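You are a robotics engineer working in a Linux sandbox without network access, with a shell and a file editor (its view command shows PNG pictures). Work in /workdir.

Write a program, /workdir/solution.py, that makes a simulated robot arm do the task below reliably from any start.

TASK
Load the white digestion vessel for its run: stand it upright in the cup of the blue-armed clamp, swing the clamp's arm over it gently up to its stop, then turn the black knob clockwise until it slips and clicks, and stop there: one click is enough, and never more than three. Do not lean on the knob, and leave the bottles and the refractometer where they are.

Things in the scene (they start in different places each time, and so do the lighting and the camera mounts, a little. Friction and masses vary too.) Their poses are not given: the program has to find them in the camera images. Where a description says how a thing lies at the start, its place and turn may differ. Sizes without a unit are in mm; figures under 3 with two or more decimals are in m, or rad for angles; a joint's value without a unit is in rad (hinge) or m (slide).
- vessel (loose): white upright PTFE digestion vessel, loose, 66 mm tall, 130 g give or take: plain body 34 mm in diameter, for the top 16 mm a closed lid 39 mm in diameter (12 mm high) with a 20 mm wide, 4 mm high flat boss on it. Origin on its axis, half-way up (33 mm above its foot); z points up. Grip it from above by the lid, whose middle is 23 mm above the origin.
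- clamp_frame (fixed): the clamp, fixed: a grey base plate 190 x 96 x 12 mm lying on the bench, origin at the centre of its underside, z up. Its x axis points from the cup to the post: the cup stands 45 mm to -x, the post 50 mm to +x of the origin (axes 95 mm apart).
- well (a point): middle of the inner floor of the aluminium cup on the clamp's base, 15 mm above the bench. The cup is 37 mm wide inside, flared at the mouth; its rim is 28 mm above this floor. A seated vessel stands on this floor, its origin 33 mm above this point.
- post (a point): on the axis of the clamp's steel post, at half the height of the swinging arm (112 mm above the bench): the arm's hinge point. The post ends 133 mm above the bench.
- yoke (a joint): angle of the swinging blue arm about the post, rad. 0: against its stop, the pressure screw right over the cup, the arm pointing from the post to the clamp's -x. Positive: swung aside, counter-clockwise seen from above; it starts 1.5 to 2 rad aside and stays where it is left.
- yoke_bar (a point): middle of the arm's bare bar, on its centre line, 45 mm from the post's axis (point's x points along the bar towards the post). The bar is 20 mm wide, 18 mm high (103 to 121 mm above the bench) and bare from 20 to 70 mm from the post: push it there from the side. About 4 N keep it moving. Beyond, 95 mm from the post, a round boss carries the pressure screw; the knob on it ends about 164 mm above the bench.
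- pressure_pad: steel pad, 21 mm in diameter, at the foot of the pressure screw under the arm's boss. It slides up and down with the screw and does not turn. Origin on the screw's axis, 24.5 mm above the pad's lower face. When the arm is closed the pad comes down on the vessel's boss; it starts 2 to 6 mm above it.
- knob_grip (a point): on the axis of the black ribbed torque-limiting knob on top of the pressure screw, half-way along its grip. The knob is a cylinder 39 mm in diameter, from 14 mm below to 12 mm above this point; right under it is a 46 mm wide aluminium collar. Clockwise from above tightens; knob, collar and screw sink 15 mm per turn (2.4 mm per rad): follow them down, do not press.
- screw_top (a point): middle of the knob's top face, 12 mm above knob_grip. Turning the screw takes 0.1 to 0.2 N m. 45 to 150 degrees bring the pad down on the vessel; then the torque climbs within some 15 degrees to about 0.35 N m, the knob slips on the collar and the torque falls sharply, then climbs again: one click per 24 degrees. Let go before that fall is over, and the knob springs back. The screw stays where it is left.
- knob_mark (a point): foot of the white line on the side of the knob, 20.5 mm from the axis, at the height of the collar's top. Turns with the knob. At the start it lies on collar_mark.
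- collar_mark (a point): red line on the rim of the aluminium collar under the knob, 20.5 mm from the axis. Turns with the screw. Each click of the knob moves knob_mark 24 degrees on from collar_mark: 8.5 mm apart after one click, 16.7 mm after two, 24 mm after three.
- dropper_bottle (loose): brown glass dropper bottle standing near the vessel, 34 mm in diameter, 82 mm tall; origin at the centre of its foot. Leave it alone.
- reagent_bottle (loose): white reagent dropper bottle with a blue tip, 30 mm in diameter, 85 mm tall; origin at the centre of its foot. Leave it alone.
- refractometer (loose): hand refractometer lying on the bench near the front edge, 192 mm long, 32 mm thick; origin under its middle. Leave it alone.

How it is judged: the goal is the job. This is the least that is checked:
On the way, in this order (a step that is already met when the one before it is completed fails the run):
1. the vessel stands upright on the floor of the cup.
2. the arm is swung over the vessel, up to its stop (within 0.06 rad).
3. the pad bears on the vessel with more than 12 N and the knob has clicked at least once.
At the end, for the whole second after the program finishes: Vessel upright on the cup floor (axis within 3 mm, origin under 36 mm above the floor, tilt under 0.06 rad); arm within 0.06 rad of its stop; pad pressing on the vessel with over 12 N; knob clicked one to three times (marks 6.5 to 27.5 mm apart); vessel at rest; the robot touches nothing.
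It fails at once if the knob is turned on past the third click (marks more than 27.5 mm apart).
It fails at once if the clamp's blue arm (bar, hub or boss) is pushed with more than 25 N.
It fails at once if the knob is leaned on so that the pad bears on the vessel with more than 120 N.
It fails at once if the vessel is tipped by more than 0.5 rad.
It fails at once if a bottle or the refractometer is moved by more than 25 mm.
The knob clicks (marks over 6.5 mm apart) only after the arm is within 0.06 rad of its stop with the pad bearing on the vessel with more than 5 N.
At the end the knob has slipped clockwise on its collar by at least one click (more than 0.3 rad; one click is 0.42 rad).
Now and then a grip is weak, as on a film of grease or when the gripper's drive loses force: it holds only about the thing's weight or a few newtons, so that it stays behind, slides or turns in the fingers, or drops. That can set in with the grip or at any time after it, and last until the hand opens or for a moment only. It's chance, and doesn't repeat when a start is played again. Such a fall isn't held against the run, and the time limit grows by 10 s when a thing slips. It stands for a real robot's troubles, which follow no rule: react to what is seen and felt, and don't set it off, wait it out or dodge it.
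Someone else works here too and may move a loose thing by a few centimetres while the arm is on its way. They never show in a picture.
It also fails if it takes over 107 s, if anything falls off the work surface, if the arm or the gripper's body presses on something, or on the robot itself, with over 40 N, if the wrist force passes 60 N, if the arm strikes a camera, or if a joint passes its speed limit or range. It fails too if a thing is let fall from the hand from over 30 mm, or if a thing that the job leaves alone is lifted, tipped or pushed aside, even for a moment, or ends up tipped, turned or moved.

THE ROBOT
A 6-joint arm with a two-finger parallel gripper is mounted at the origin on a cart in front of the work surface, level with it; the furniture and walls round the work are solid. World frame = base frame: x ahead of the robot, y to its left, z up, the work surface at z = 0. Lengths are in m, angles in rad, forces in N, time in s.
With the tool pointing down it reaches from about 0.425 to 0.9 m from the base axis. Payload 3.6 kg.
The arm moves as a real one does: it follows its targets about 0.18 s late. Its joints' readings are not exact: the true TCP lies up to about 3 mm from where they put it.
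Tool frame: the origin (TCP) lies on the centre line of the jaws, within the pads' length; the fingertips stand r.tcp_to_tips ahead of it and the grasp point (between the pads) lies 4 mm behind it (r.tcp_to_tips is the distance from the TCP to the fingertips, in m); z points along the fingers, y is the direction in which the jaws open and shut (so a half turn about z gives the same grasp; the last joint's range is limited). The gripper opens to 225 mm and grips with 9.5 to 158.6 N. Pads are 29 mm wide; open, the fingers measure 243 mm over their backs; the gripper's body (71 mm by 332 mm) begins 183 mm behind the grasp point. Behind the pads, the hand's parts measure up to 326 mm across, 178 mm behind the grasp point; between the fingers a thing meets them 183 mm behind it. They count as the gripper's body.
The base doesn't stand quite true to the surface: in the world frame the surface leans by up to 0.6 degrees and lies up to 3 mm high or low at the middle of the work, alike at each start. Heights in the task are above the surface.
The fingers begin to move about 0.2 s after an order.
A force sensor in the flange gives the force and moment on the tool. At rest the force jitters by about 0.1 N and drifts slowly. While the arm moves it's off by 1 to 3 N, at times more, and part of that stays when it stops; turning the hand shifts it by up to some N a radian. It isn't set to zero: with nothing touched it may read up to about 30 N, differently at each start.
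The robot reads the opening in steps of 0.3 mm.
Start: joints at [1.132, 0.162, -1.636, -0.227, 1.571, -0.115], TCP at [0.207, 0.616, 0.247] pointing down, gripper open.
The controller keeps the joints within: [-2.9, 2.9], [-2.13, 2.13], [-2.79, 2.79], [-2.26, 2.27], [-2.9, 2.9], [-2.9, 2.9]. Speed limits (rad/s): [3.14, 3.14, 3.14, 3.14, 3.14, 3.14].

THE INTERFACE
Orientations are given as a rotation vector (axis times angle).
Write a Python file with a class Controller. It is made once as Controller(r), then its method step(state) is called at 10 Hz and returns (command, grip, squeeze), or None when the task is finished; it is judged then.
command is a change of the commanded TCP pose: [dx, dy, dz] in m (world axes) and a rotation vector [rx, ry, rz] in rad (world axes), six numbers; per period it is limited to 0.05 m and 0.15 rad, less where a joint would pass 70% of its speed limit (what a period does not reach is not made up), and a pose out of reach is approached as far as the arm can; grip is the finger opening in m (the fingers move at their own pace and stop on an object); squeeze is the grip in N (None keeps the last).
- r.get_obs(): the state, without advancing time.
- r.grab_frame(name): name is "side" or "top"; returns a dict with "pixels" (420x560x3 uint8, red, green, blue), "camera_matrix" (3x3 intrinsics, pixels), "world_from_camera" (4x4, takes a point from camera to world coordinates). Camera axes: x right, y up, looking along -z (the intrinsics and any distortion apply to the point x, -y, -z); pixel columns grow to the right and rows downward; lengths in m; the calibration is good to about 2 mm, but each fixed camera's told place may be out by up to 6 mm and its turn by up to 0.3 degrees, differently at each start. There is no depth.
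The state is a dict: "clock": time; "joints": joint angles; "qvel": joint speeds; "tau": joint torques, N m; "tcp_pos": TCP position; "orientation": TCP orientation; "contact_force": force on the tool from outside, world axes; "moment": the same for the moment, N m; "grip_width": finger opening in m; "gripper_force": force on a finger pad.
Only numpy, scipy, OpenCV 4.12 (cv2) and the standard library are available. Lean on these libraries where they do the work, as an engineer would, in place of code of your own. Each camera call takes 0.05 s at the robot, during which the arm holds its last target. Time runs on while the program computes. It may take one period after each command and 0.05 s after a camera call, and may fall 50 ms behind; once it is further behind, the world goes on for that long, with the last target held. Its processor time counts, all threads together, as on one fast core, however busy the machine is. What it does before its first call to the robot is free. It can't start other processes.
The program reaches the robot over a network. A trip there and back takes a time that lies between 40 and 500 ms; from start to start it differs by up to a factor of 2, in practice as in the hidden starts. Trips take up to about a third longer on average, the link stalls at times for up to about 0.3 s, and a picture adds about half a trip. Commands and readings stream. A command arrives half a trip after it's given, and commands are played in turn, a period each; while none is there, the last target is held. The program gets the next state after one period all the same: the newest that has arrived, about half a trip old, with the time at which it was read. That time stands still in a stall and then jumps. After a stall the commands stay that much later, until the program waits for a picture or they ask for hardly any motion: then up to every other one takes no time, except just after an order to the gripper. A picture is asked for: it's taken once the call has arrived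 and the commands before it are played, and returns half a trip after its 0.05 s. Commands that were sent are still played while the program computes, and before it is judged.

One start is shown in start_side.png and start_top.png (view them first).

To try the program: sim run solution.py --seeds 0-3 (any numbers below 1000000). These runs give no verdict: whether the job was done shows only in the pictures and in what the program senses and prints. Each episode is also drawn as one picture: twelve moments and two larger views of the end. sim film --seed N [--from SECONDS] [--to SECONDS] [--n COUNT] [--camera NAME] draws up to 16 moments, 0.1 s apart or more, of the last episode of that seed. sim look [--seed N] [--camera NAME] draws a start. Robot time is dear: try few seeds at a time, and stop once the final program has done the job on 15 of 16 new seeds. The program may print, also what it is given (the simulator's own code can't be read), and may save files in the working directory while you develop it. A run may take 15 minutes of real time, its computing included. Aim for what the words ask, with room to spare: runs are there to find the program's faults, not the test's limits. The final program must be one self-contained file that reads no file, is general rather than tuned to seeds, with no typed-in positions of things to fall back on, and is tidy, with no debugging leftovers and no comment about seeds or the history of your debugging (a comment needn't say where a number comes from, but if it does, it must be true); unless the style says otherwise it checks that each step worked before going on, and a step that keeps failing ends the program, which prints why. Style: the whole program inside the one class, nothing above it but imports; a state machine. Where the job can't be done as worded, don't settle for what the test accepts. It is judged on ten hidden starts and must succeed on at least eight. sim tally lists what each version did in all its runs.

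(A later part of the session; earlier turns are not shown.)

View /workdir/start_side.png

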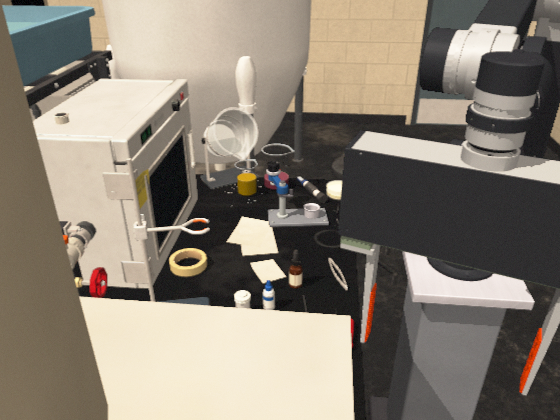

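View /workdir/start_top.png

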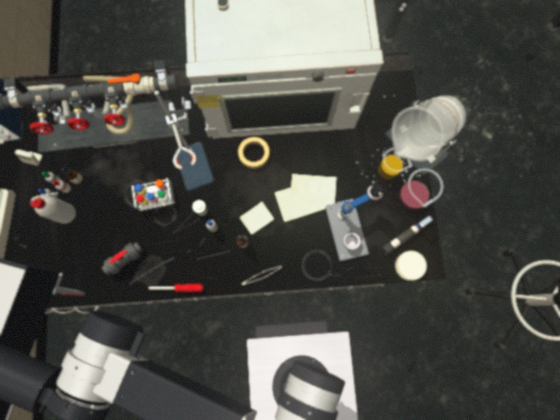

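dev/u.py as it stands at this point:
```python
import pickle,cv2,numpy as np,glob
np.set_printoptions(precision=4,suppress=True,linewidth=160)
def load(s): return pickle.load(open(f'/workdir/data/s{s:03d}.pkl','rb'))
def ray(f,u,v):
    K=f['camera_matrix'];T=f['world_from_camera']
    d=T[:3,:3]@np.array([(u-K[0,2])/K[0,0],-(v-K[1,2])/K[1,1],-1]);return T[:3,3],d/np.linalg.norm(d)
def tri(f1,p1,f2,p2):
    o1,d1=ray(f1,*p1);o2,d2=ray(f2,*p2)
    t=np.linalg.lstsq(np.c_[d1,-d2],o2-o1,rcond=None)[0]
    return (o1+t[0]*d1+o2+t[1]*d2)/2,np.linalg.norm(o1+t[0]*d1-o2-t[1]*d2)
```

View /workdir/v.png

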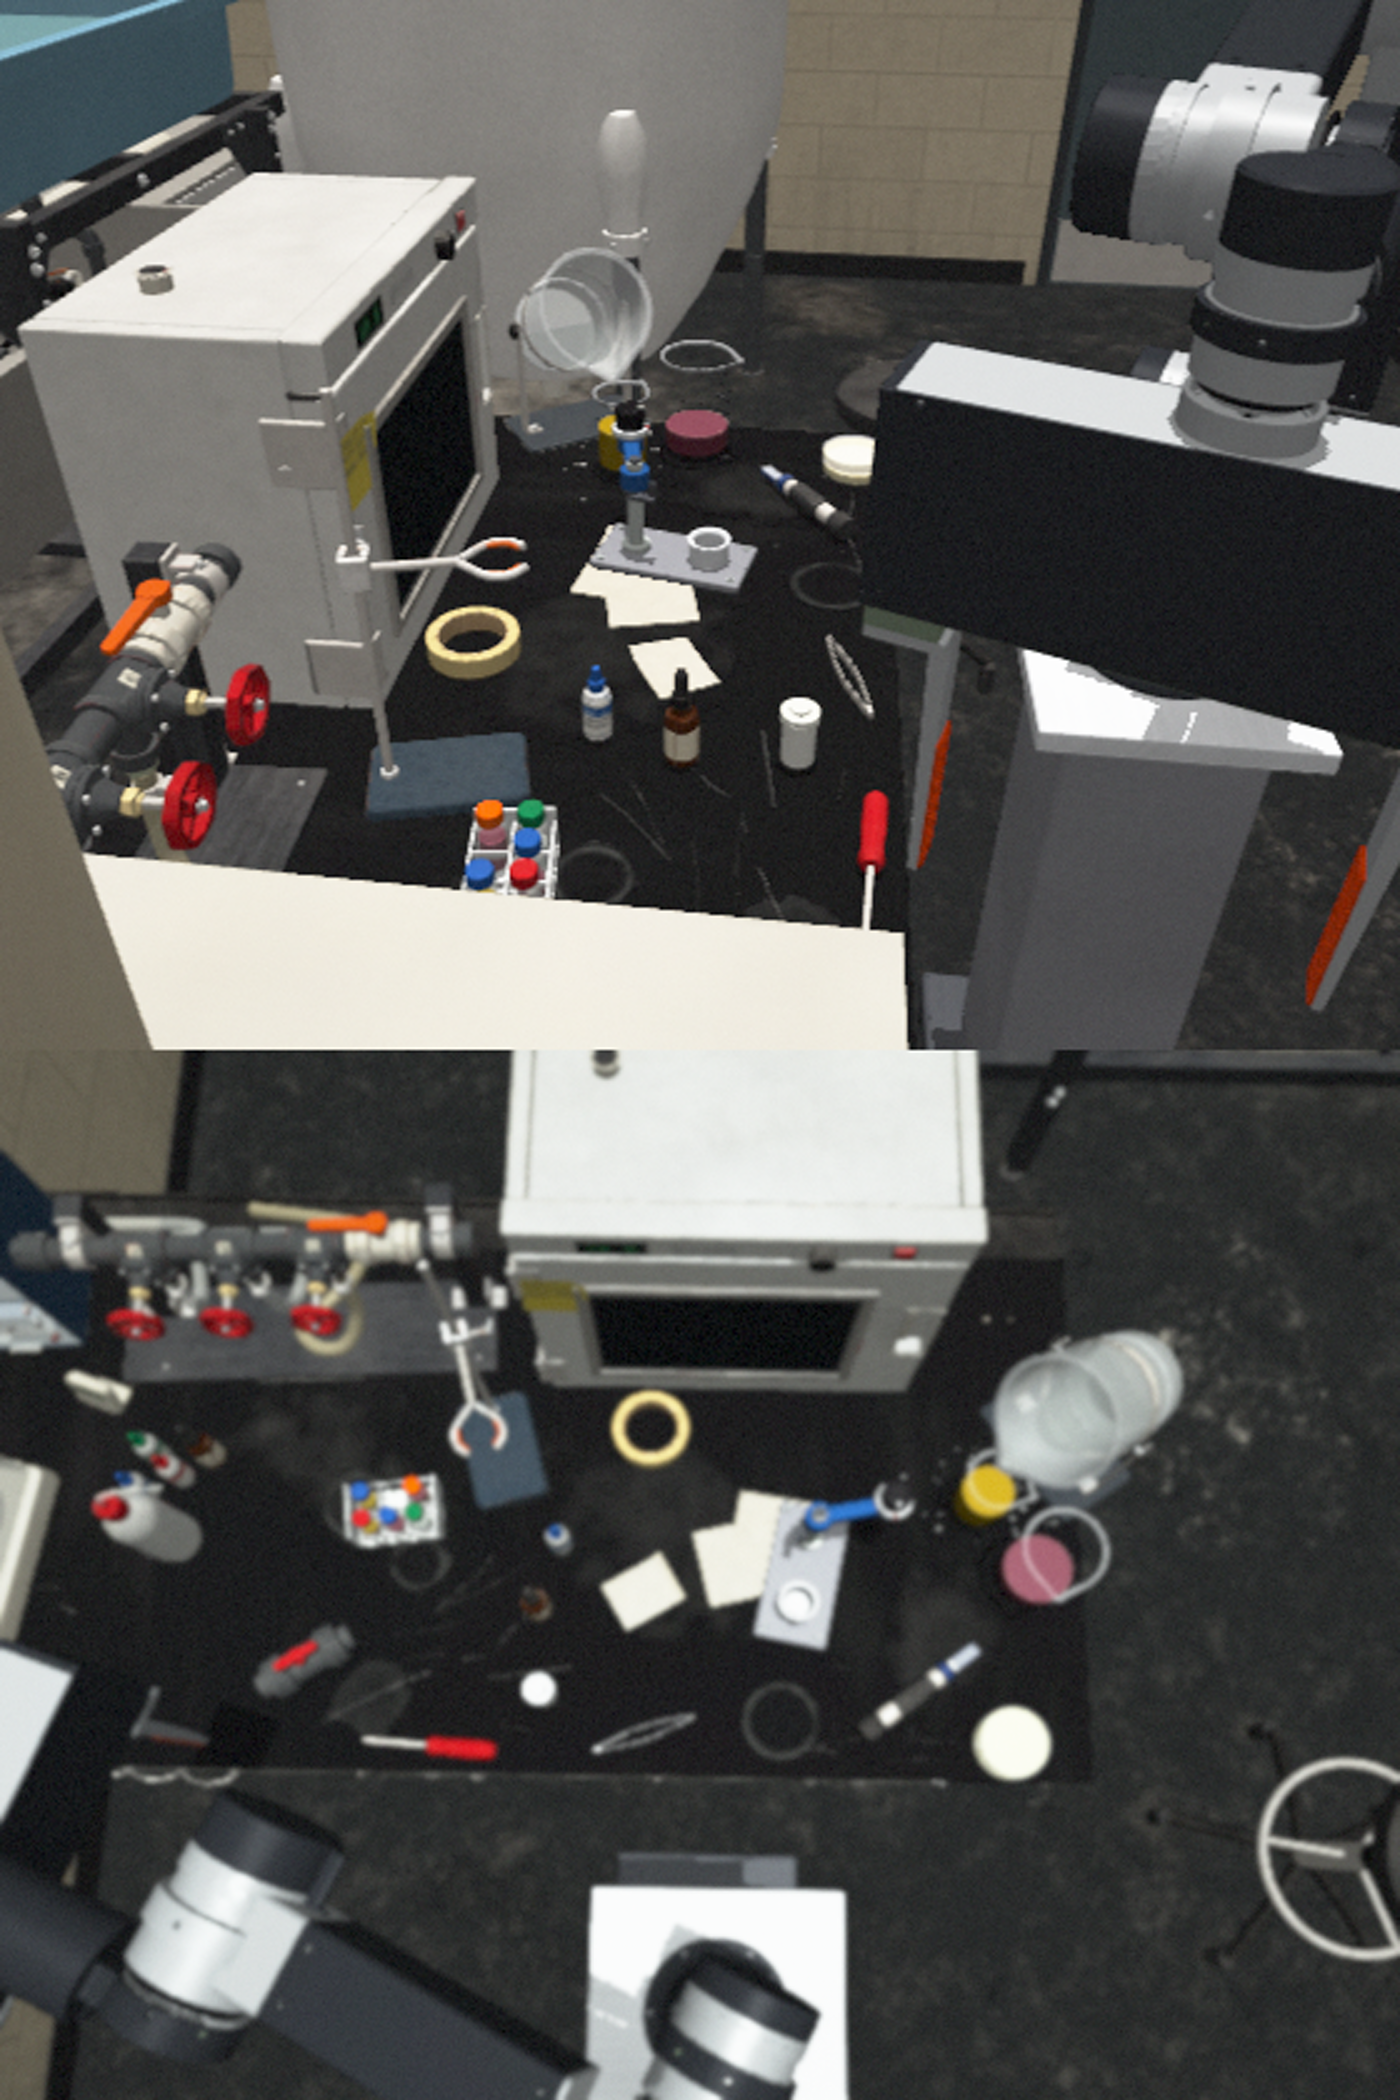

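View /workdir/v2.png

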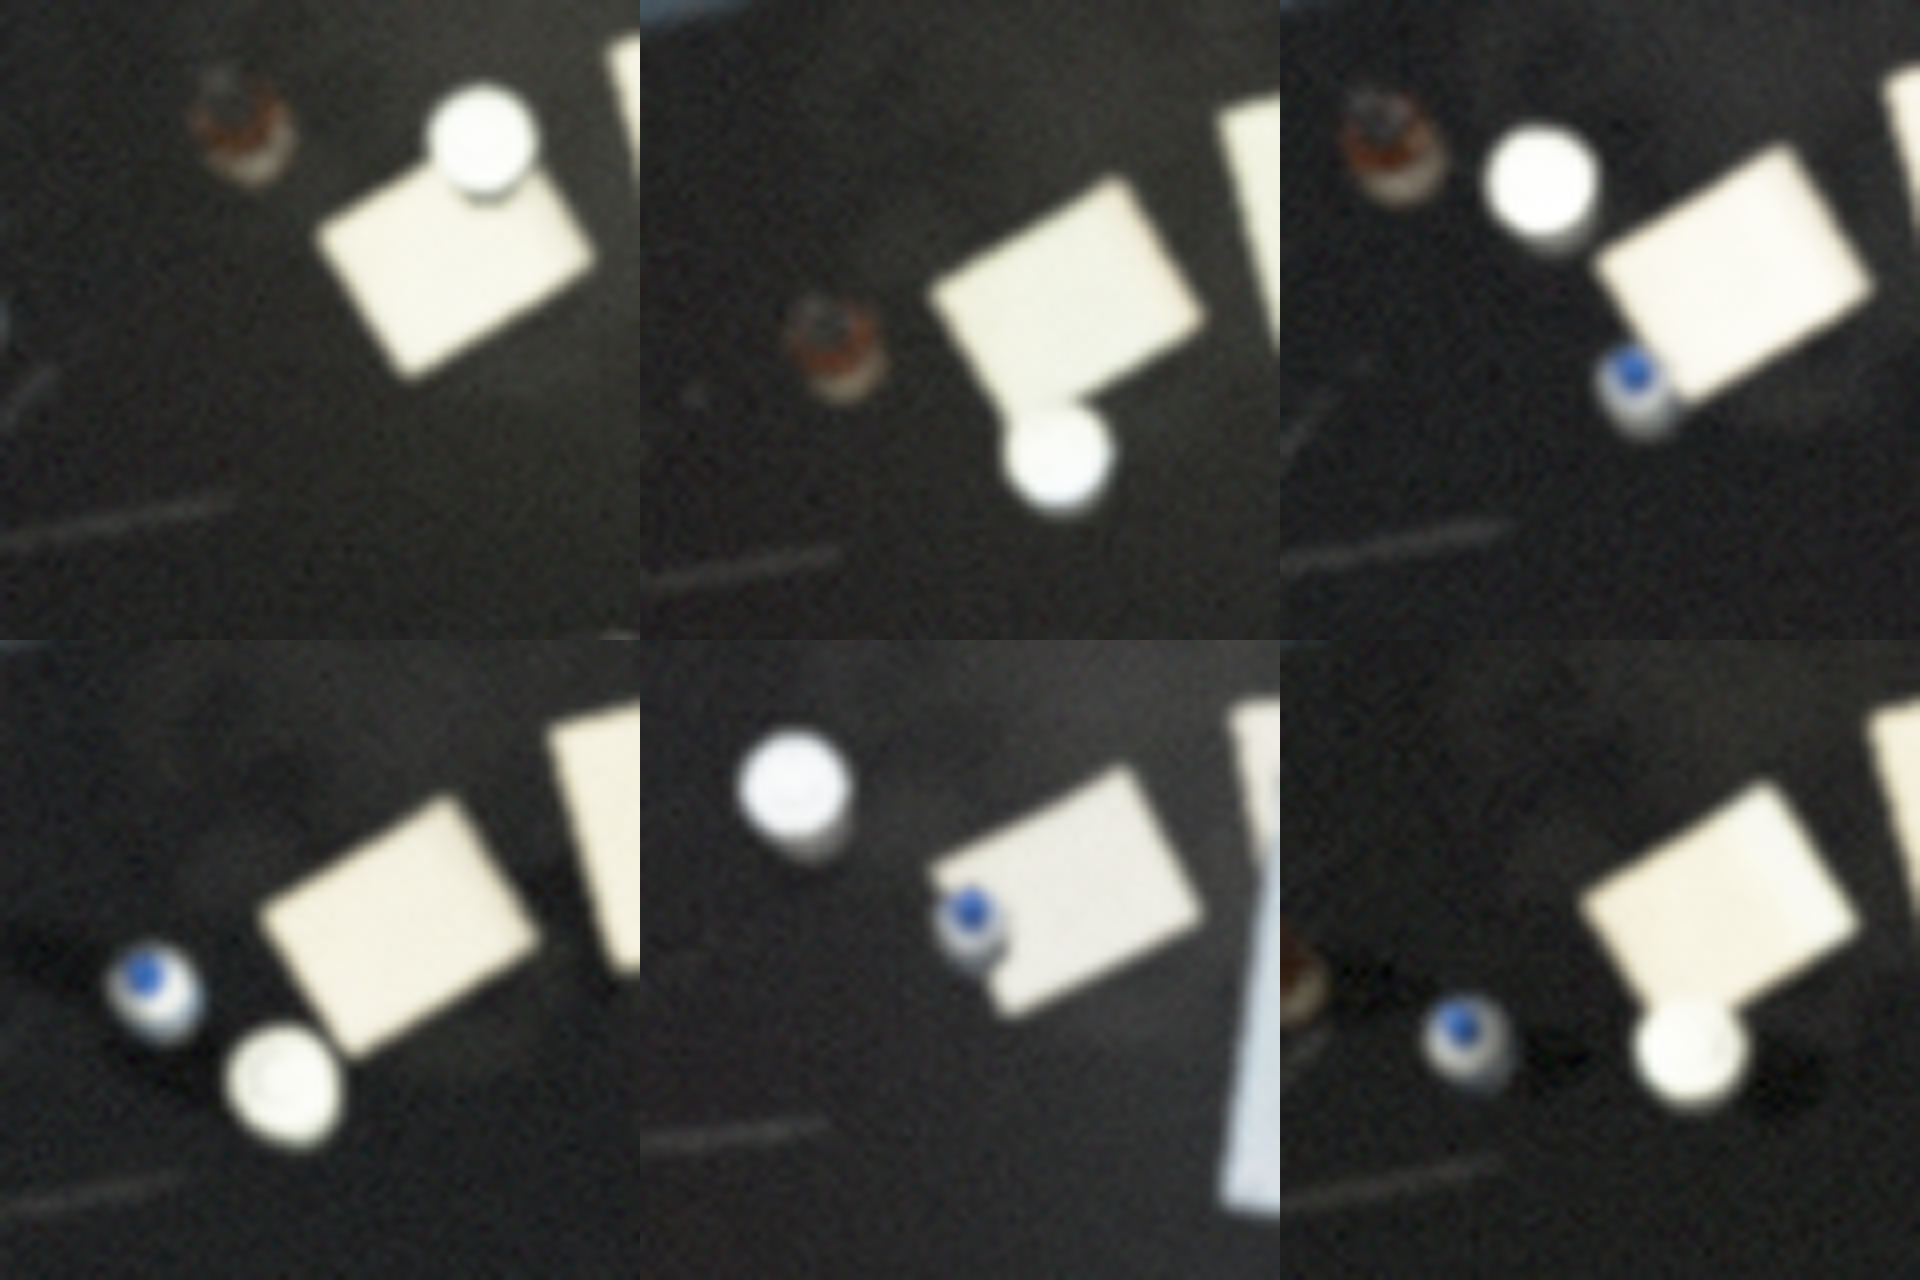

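```bash
cd /workdir; python3 - <<'E'
import sys;sys.path.insert(0,'dev')
from u import *
d=load(12);S=d['side'][0];T=d['top'][0]
for n,a,b in [('retort tipA',(522,543),(500,1448)),('retort tipB',(522,572),(460,1452)),('oven top',(322,343),(503,1235)),('oven top2',(474,180),(985,1238)),('ring',(698,354),(1067,1550)),('vessel',(800,711),(538,1689)),('cup',(709,541),(797,1602)),('rack cap',(530,810),(414,1512)),('beaker',(600,310),(1056,1420)),('knob',(629,408),(898,1497)),('post',(634,463),(818,1515))]:
    print(n,*tri(S,np.array(a)/2.5-.3,T,(np.array(b)-[0,1050])/2.5-.3))
E
cat > dev/percep.py <<'E'
import cv2
import numpy as np
from scipy import ndimage, optimize
class P:
    PIX = 0.002
    AREA = (0.36, 0.80, -0.32, 0.42)

    @staticmethod
    def project(frame, points):
        T, K = frame["world_from_camera"], frame["camera_matrix"]
        c = (np.asarray(points) - T[:3, 3]) @ T[:3, :3] * [1, -1, -1]
        return c[..., :2] / c[..., 2:] * [K[0, 0], K[1, 1]] + K[:2, 2]

    def sample(self, frame, image, points):
        uv = self.project(frame, points)
        return ndimage.map_coordinates(image, [uv[..., 1], uv[..., 0]], order=1, mode="nearest")

    def plan_view(self, frame, height):
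        x0, x1, y0, y1 = self.AREA
        x, y = np.meshgrid(np.arange(x0, x1, self.PIX), np.arange(y0, y1, self.PIX), indexing="ij")
        uv = self.project(frame, np.dstack([x, y, np.full_like(x, height)])).astype(np.float32)
        return cv2.remap(frame["pixels"].astype(np.float32), uv, None, cv2.INTER_LINEAR), np.dstack([x, y])

    @staticmethod
    def unit(angle):
        return np.stack([np.cos(angle), np.sin(angle)], -1)

    @staticmethod
    def at(xy, z):
        xy = np.asarray(xy)
        return np.concatenate([xy, np.broadcast_to(z, xy.shape[:-1])[..., None]], -1)

    def edge(self, frame, image, xy, normals, z, half=0.002):
        return (self.sample(frame, image, self.at(xy - half * normals, z))
                - self.sample(frame, image, self.at(xy + half * normals, z)))

    @staticmethod
    def refine(score, start, steps):
        simplex = np.vstack([start, start + np.diag(steps)])
        fit = optimize.minimize(lambda p: -score(p), start, method="Nelder-Mead",
                                options={"initial_simplex": simplex, "xatol": 1e-4, "fatol": 1e-3})
        return fit.x, -fit.fun

    def find_arm(self, frame):
        view, xy = self.plan_view(frame, 0.119)
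        blue = (view[..., 2] - view[..., 0] > 60) & (view[..., 2] > 1.25 * view[..., 1])
        count, labels, stats, _ = cv2.connectedComponentsWithStats(blue.astype(np.uint8))
        if count < 2: return None
        best = 1 + np.argmax(stats[1:, cv2.CC_STAT_AREA])
        if stats[best, cv2.CC_STAT_AREA] * self.PIX ** 2 < 0.001: return None
        blob = ndimage.binary_fill_holes(labels == best)
        pts = xy[blob]
        mid = pts.mean(0)
        axis = np.linalg.svd(pts - mid, full_matrices=False)[2][0]
        deep = xy.reshape(-1, 2)[np.argmax(ndimage.distance_transform_edt(blob))]
        if (deep - mid) @ axis > 0: axis = -axis
        post = mid + axis * (((pts - mid) @ axis).min() + 0.019)
        return post, np.arctan2(axis[1], axis[0]), len(pts)

    def find_clamp(self, frame):
        arm = self.find_arm(frame)
        post, bearing, n = arm
        light = (frame["pixels"].astype(np.float32) / 255) ** 2.2
        grey = light.mean(2)
        along, across = np.linspace(-0.09, 0.09, 31), np.linspace(-0.043, 0.043, 15)
        outline = np.vstack([np.c_[along, 0*along + s*0.048] for s in (1, -1)] + [np.c_[0*across + s*0.095, across] for s in (1, -1)])
        normals = np.repeat([[0, 1], [0, -1], [1, 0], [-1, 0]], [31, 31, 15, 15], 0)
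        ring = self.unit(np.linspace(0, 2*np.pi, 32, endpoint=False))
        def score(p):
            p = np.asarray(p)
            ex, ey = self.unit(p[..., 2:3]), self.unit(p[..., 2:3] + np.pi/2)
            origin = p[..., None, :2] + 0.045 * ex
            xy = origin + outline[:, :1]*ex + outline[:, 1:]*ey
            nn = normals[:, :1]*ex + normals[:, 1:]*ey
            return np.sqrt(np.abs(self.edge(frame, grey, xy, nn, 0.012))+0.01).mean(-1)
        yaw, dx, dy = np.meshgrid(bearing + np.pi - np.arange(1.3, 2.2, 0.025), np.arange(-6, 7, 3)*1e-3, np.arange(-6, 7, 3)*1e-3)
        grid = np.c_[post + np.c_[dx.ravel(), dy.ravel()] - 0.095*self.unit(yaw.ravel()), yaw.ravel()]
        p, q = self.refine(score, grid[np.argmax(score(grid))], [0.002, 0.002, 0.02])
        return dict(cup=p[:2], yaw=p[2], q=q, post=post, bearing=bearing, n=n)

    def find_vessel(self, frame, keep_out):
        view, xy = self.plan_view(frame, 0.062)
        white = (view.min(2) / 255) ** 2.2
        gx, gy = cv2.Sobel(white, cv2.CV_32F, 0, 1)/8, cv2.Sobel(white, cv2.CV_32F, 1, 0)/8
        norm = np.hypot(gx, gy) + 0.01
        k = np.arange(-13, 14) * self.PIX
        kx, ky = np.meshgrid(k, k, indexing="ij")
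        rad = np.hypot(kx, ky) + 1e-9
        ring = np.exp(-0.5 * ((rad - 0.0195) / 0.0012) ** 2); ring /= ring.sum()
        score = -cv2.filter2D(gx / norm, -1, ring * kx / rad) - cv2.filter2D(gy / norm, -1, ring * ky / rad)
        floor = cv2.erode(white, cv2.getStructuringElement(cv2.MORPH_ELLIPSE, (15, 15)))
        score = score * np.clip(floor / 0.4, 0, 1)
        score[np.linalg.norm(xy - keep_out, axis=2) < 0.04] = 0
        out=[]
        for i in range(2):
            i = np.unravel_index(np.argmax(score), score.shape)
            out.append((xy[i], score[i], floor[i]))
            score[np.linalg.norm(xy - xy[i], axis=2) < 0.02] = 0
        img = (frame["pixels"].min(2) / 255) ** 2.2
        rim = self.unit(np.linspace(0, 2*np.pi, 48, endpoint=False))
        p, q = self.refine(lambda p: self.edge(frame, img, p + 0.0195*rim, rim, 0.062).mean(), out[0][0], [0.002, 0.002])
        return p, out

    def find_bottles(self, frame):
        res=[]
        for z, col in ((0.075, lambda v: v[...,2]-v[...,0]), (0.05, lambda v: (v[...,0]-v[...,1])-abs(v[...,1]-v[...,2])*0.5)):
            view, xy = self.plan_view(frame, z)
            c = col(view)
            dog = cv2.GaussianBlur(c,(0,0),2.5)
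            res.append((dog,xy))
        return res
E
cat > dev/t1.py <<'E'
import sys,time;sys.path.insert(0,'dev')
from u import *
from percep import P
p=P();ims=[]
for s in range(22):
    f=load(s)['top'][0];t=time.time()
    c=p.find_clamp(f);v,o=p.find_vessel(f,c['cup'])
    post=c['cup']+.095*p.unit(c['yaw'])
    print(s,c['cup'],'yaw %.3f q %.2f n %d yoke %.2f'%(c['yaw'],c['q'],c['n'],(c['bearing']-c['yaw']-np.pi)%(2*np.pi)),(c['post']-post)*1e3,v,'%.2f %.2f | %.2f %.2f'%(o[0][1],o[0][2],o[1][1],o[1][2]),o[1][0],'%.2f'%(time.time()-t))
    im=cv2.resize(f['pixels'],None,fx=4,fy=4,interpolation=cv2.INTER_CUBIC)
    R=p.unit(np.linspace(0,6.28,12))
    def dr(xy,z):
        for u in p.project(f,p.at(xy,z)): cv2.circle(im,tuple(np.round(u*4+1.5).astype(int)),1,(255,0,0),-1)
    dr(c['cup']+.023*R,.043);dr(v+.0195*R,.062);dr(post+.018*R,.121);dr(c['post']+np.outer(np.linspace(0,.095,8),p.unit(c['bearing'])),.121)
    u=p.project(f,p.at(c['cup'],.04))*4;u=u.astype(int);u2=(p.project(f,p.at(v,.06))*4).astype(int)
    a=im[u[1]-230:u[1]+90,u[0]-100:u[0]+220].copy();a[-90:,-90:]=im[u2[1]-45:u2[1]+45,u2[0]-45:u2[0]+45]
    ims.append(a)
ims+=[ims[0]*0]*2
cv2.imwrite('v.png',np.vstack([np.hstack(ims[i:i+6]) for i in range(0,24,6)])[...,::-1])
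E
python3 dev/t1.py
```

View /workdir/v.png

```text
retort tipA [0.652  0.265  0.2519] 0.004568511140624675
retort tipB [0.6436 0.31   0.2522] 0.0006250433875943389
oven top [0.8207 0.2418 0.4221] 0.0026051313139162004
oven top2 [ 0.8244 -0.2507  0.4247] 0.003576319742345919
ring [ 0.5686 -0.4146  0.149 ] 0.007980675957829354
vessel [0.3963 0.2356 0.0645] 0.001940523275124413
cup [ 0.5184 -0.0947  0.0433] 0.004656168480246936
rack cap [0.6238 0.406  0.0693] 0.0007961396285826723
beaker [ 0.7051 -0.3855  0.2184] 0.001088462981833252
knob [ 0.6312 -0.2075  0.1594] 0.010516795482998323
post [ 0.6119 -0.1123  0.1341] 0.006349304479855056
0 [0.4536 0.0363] yaw 0.103 q 0.43 n 526 yoke 1.61 [ 0.4433 -2.022 ] [0.4106 0.2648] 0.95 0.91 | 0.68 0.73 [ 0.538 -0.018] 0.21
1 [ 0.5562 -0.0414] yaw 0.276 q 0.40 n 608 yoke 1.87 [ 1.0067 -0.9368] [0.5673 0.2099] 0.95 0.78 | 0.55 0.51 [0.492 0.122] 0.15
2 [ 0.55  -0.066] yaw -0.244 q 0.40 n 554 yoke 1.76 [ 1.6364 -2.1183] [0.4748 0.1173] 0.89 0.78 | 0.66 0.45 [ 0.568 -0.134] 0.14
3 [ 0.4817 -0.0601] yaw 0.059 q 0.46 n 491 yoke 1.99 [-0.4264 -0.7381] [0.5633 0.175 ] 0.95 0.90 | 0.68 0.55 [0.592 0.016] 0.18
4 [0.5352 0.0242] yaw -0.267 q 0.43 n 619 yoke 1.99 [0.3395 0.7329] [0.4286 0.1013] 0.95 0.86 | 0.58 0.48 [0.486 0.006] 0.12
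5 [ 0.4787 -0.1201] yaw -0.129 q 0.43 n 620 yoke 1.65 [-1.7309 -2.3223] [0.6053 0.0992] 0.95 0.82 | 0.68 0.42 [ 0.62  -0.142] 0.12
6 [ 0.4553 -0.0213] yaw -0.070 q 0.45 n 502 yoke 1.56 [-0.1171 -1.089 ] [0.5616 0.2135] 0.95 0.84 | 0.59 0.41 [0.594 0.018] 0.12
7 [ 0.4238 -0.1531] yaw -0.162 q 0.45 n 645 yoke 1.80 [-0.1333 -0.0568] [0.5258 0.2929] 0.95 0.91 | 0.54 0.45 [0.596 0.022] 0.12
8 [ 0.4827 -0.1078] yaw 0.179 q 0.44 n 414 yoke 1.62 [-2.8522 -3.8051] [0.5329 0.2307] 0.95 0.85 | 0.73 0.58 [ 0.626 -0.142] 0.12
9 [ 0.4772 -0.1023] yaw 0.172 q 0.43 n 503 yoke 1.88 [-0.5198 -1.9772] [0.495  0.2865] 0.95 0.89 | 0.64 0.44 [ 0.576 -0.134] 0.12
10 [ 0.5442 -0.04  ] yaw -0.211 q 0.39 n 586 yoke 1.65 [-0.2301 -2.5623] [0.5933 0.1808] 0.94 0.76 | 0.67 0.61 [0.588 0.02 ] 0.13
11 [ 0.3811 -0.1829] yaw -0.284 q 0.38 n 589 yoke 1.77 [ 1.6448 -1.2488] [0.585  0.1932] 0.94 0.71 | 0.56 0.52 [0.486 0.116] 0.12
12 [ 0.5203 -0.0959] yaw -0.195 q 0.43 n 618 yoke 1.97 [-1.6896 -1.4633] [0.3964 0.2365] 0.95 0.90 | 0.61 0.40 [ 0.482 -0.056] 0.12
13 [ 0.5191 -0.149 ] yaw -0.144 q 0.42 n 579 yoke 1.98 [-1.8882 -1.092 ] [0.5716 0.0936] 0.92 0.83 | 0.63 0.57 [0.528 0.074] 0.12
14 [ 0.4587 -0.0552] yaw 0.221 q 0.44 n 399 yoke 1.81 [-0.8101 -1.5899] [0.4533 0.3164] 0.95 0.81 | 0.62 0.52 [0.588 0.026] 0.13
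15 [ 0.5287 -0.1401] yaw -0.262 q 0.42 n 590 yoke 1.70 [ 1.0752 -2.8983] [0.5084 0.2955] 0.95 0.85 | 0.53 0.65 [ 0.628 -0.1  ] 0.12
16 [ 0.5626 -0.0093] yaw -0.078 q 0.41 n 665 yoke 1.60 [ 0.8155 -1.7859] [0.4473 0.1944] 0.95 0.89 | 0.57 0.47 [ 0.624 -0.15 ] 0.12
17 [ 0.6299 -0.2144] yaw 2.917 q 0.22 n 373 yoke 1.80 [-5.2347  2.2401] [0.5703 0.2602] 0.95 0.81 | 0.81 0.61 [ 0.43  -0.124] 0.12
18 [ 0.5561 -0.0737] yaw -0.258 q 0.38 n 595 yoke 1.81 [-0.0218 -2.9699] [0.5392 0.3183] 0.95 0.81 | 0.66 0.50 [ 0.638 -0.03 ] 0.13
19 [ 0.427  -0.1391] yaw 0.061 q 0.41 n 580 yoke 1.93 [ 0.8387 -1.4658] [0.4657 0.1134] 0.90 0.79 | 0.54 0.64 [ 0.626 -0.134] 0.12
20 [ 0.4073 -0.1106] yaw 0.255 q 0.40 n 411 yoke 1.86 [-1.1464 -1.8962] [0.4611 0.143 ] 0.94 0.72 | 0.69 0.48 [0.602 0.376] 0.13
21 [ 0.5137 -0.0932] yaw -0.235 q 0.43 n 572 yoke 1.85 [-1.9858 -3.3281] [0.5046 0.2139] 0.95 0.86 | 0.54 0.55 [0.502 0.124] 0.12
```

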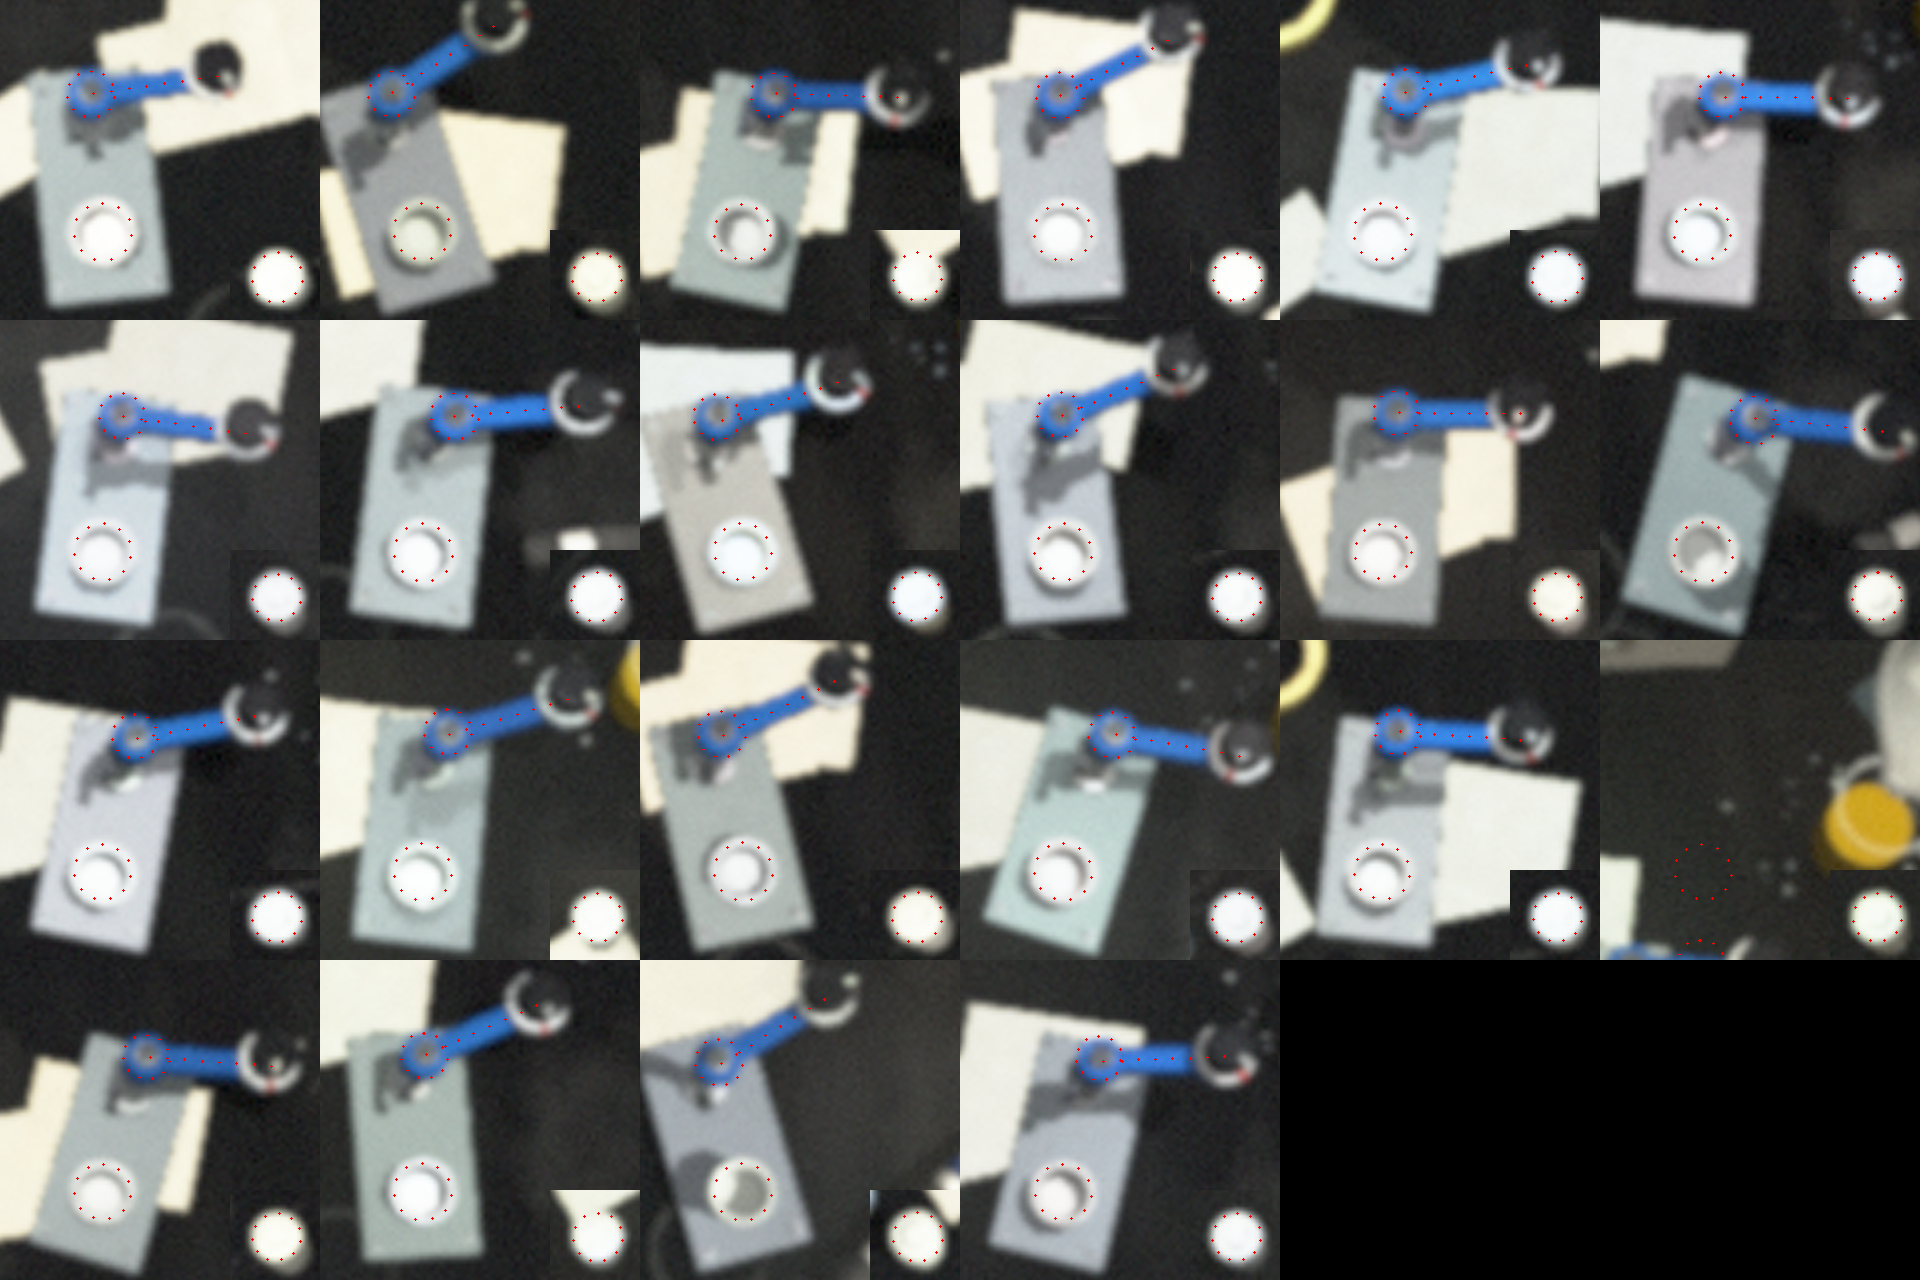

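```bash
cd /workdir; python3 - <<'E'
s=open('dev/percep.py').read()
s=s.replace("""        deep = xy.reshape(-1, 2)[np.argmax(ndimage.distance_transform_edt(blob))]
        if (deep - mid) @ axis > 0: axis = -axis
""","""        if getattr(self,'flip',0): axis = -axis
""").replace("    def find_clamp(self, frame):","""    def find_clamp(self, frame):
        o=[]
        for self.flip in (0,1): o.append(self.find_clamp1(frame))
        return max(o,key=lambda c:c['q'])
    def find_clamp1(self, frame):""")
open('dev/percep.py','w').write(s)
E
cat dev/percep.py > dev/e1.py; cat >> dev/e1.py <<'E'
import pickle
from scipy.spatial.transform import Rotation as Rot
class Controller(P):
    def __init__(s,r):
        s.r=r; s.g=s.run(); s.log=[]; s.tag=''; s.frames=[]; s.grip=.08; s.sq=9.5
    def step(s,st):
        s.st=st
        try: c=next(s.g)
        except StopIteration:
            pickle.dump((s.log,s.frames),open('/workdir/data/e1_%d.pkl'%(s.frames[0][1]['world_from_camera'][0,3]*1e5),'wb')); return None
        s.log.append(dict(st,tag=s.tag,goal=s.goal.copy(),grip=s.grip))
        return c,s.grip,s.sq
    def cmd(s,g):
        d=g-s.goal; s.goal=np.array(g); return np.r_[d[:3],0,0,d[3]]
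    def move(s,g,v=.25,w=1.0):
        a=s.goal.copy(); g=np.array(g)
        pol=lambda p:np.r_[np.hypot(p[0],p[1]),np.arctan2(p[1],p[0]),p[2:]]
        n=int(np.ceil(max(np.linalg.norm((g-a)[:3])/v*15,abs(g[3]-a[3])/w*15,4)))
        for i in range(1,n+1):
            t=i/n;t=t*t*(3-2*t);p=pol(a)*(1-t)+pol(g)*t
            yield s.cmd(np.r_[p[0]*s.unit(p[1]),p[2:]])
    def wait(s,n):
        for i in range(n): yield np.zeros(6)
    def snap(s):
        for k in('top','side'): s.frames.append((s.tag,s.r.grab_frame(k)))
    def run(s):
        R=Rot.from_rotvec(s.st['orientation']).as_matrix()
        s.goal=np.r_[s.st['tcp_pos'],np.arctan2(R[1,0],R[0,0])]
        s.snap(); f=s.frames[0][1]; c=s.find_clamp(f); v,_=s.find_vessel(f,c['cup']); print(c,v)
        s.tag='go'; yaw=c['yaw']+np.pi/4
        yield from s.move(np.r_[c['cup'],.2,yaw],.35)
        yield from s.move(np.r_[c['cup'],.036,yaw],.15)
        for k in range(2):
            s.tag='still'; yield from s.wait(10)
            s.tag='pinch'; s.grip=.04; yield from s.wait(20)
            if k==0: s.snap()
            s.tag='open'; s.grip=.08; yield from s.wait(6)
            if k==0:
                s.tag='turn'; yield from s.move(s.goal-[0,0,0,np.pi/2],w=1.4)
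        s.tag='up'; yield from s.move(np.r_[c['cup'],.13,s.goal[3]])
        s.snap()
        s.tag='hover'; yield from s.move(np.r_[v+[0,-.12],.13,0]); yield from s.wait(3); s.snap()
        yield from s.move(np.r_[v,.13,0]); yield from s.wait(3); s.snap()
        yield from s.move(np.r_[v,.13,1.0]); yield from s.wait(3); s.snap()
E
sim run dev/e1.py --seeds 11-12; ls data/e1* pics
```

```text
seed 11: ran (25.87 s, 0.07 s of it while the program computed)
  peaks (forces smoothed over 0.04 s; joint_speed as a share of its limit): {'wrist_N': 27.42, 'joint_speed': 0.43}
  printed:
    {'cup': array([ 0.38131188, -0.18293873]), 'yaw': np.float64(-0.2842816474757988), 'q': np.float64(0.37354594469070435), 'post': array([ 0.47398242, -0.21072925]), 'bearing': np.float64(-1.6546771264533886), 'n': 594} [0.58499681 0.19319797]
seed 12: ran (24.26 s, 0.07 s of it while the program computed)
  peaks (forces smoothed over 0.04 s; joint_speed as a share of its limit): {'wrist_N': 25.38, 'joint_speed': 0.43}
  printed:
    {'cup': array([ 0.52032308, -0.09587524]), 'yaw': np.float64(-0.19204107301401893), 'q': np.float64(0.432536244392395), 'post': array([ 0.61168474, -0.11580171]), 'bearing': np.float64(-1.3640773024240902), 'n': 615} [0.39639959 0.23648509]
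seed 11 drawn, picture: /workdir/pics/film_24_11.png
seed 12 drawn, picture: /workdir/pics/film_24_12.png
2 run
data/e1_23884.pkl
data/e1_24273.pkl

pics:
film_24_11.png
film_24_12.png
look_1.png
```

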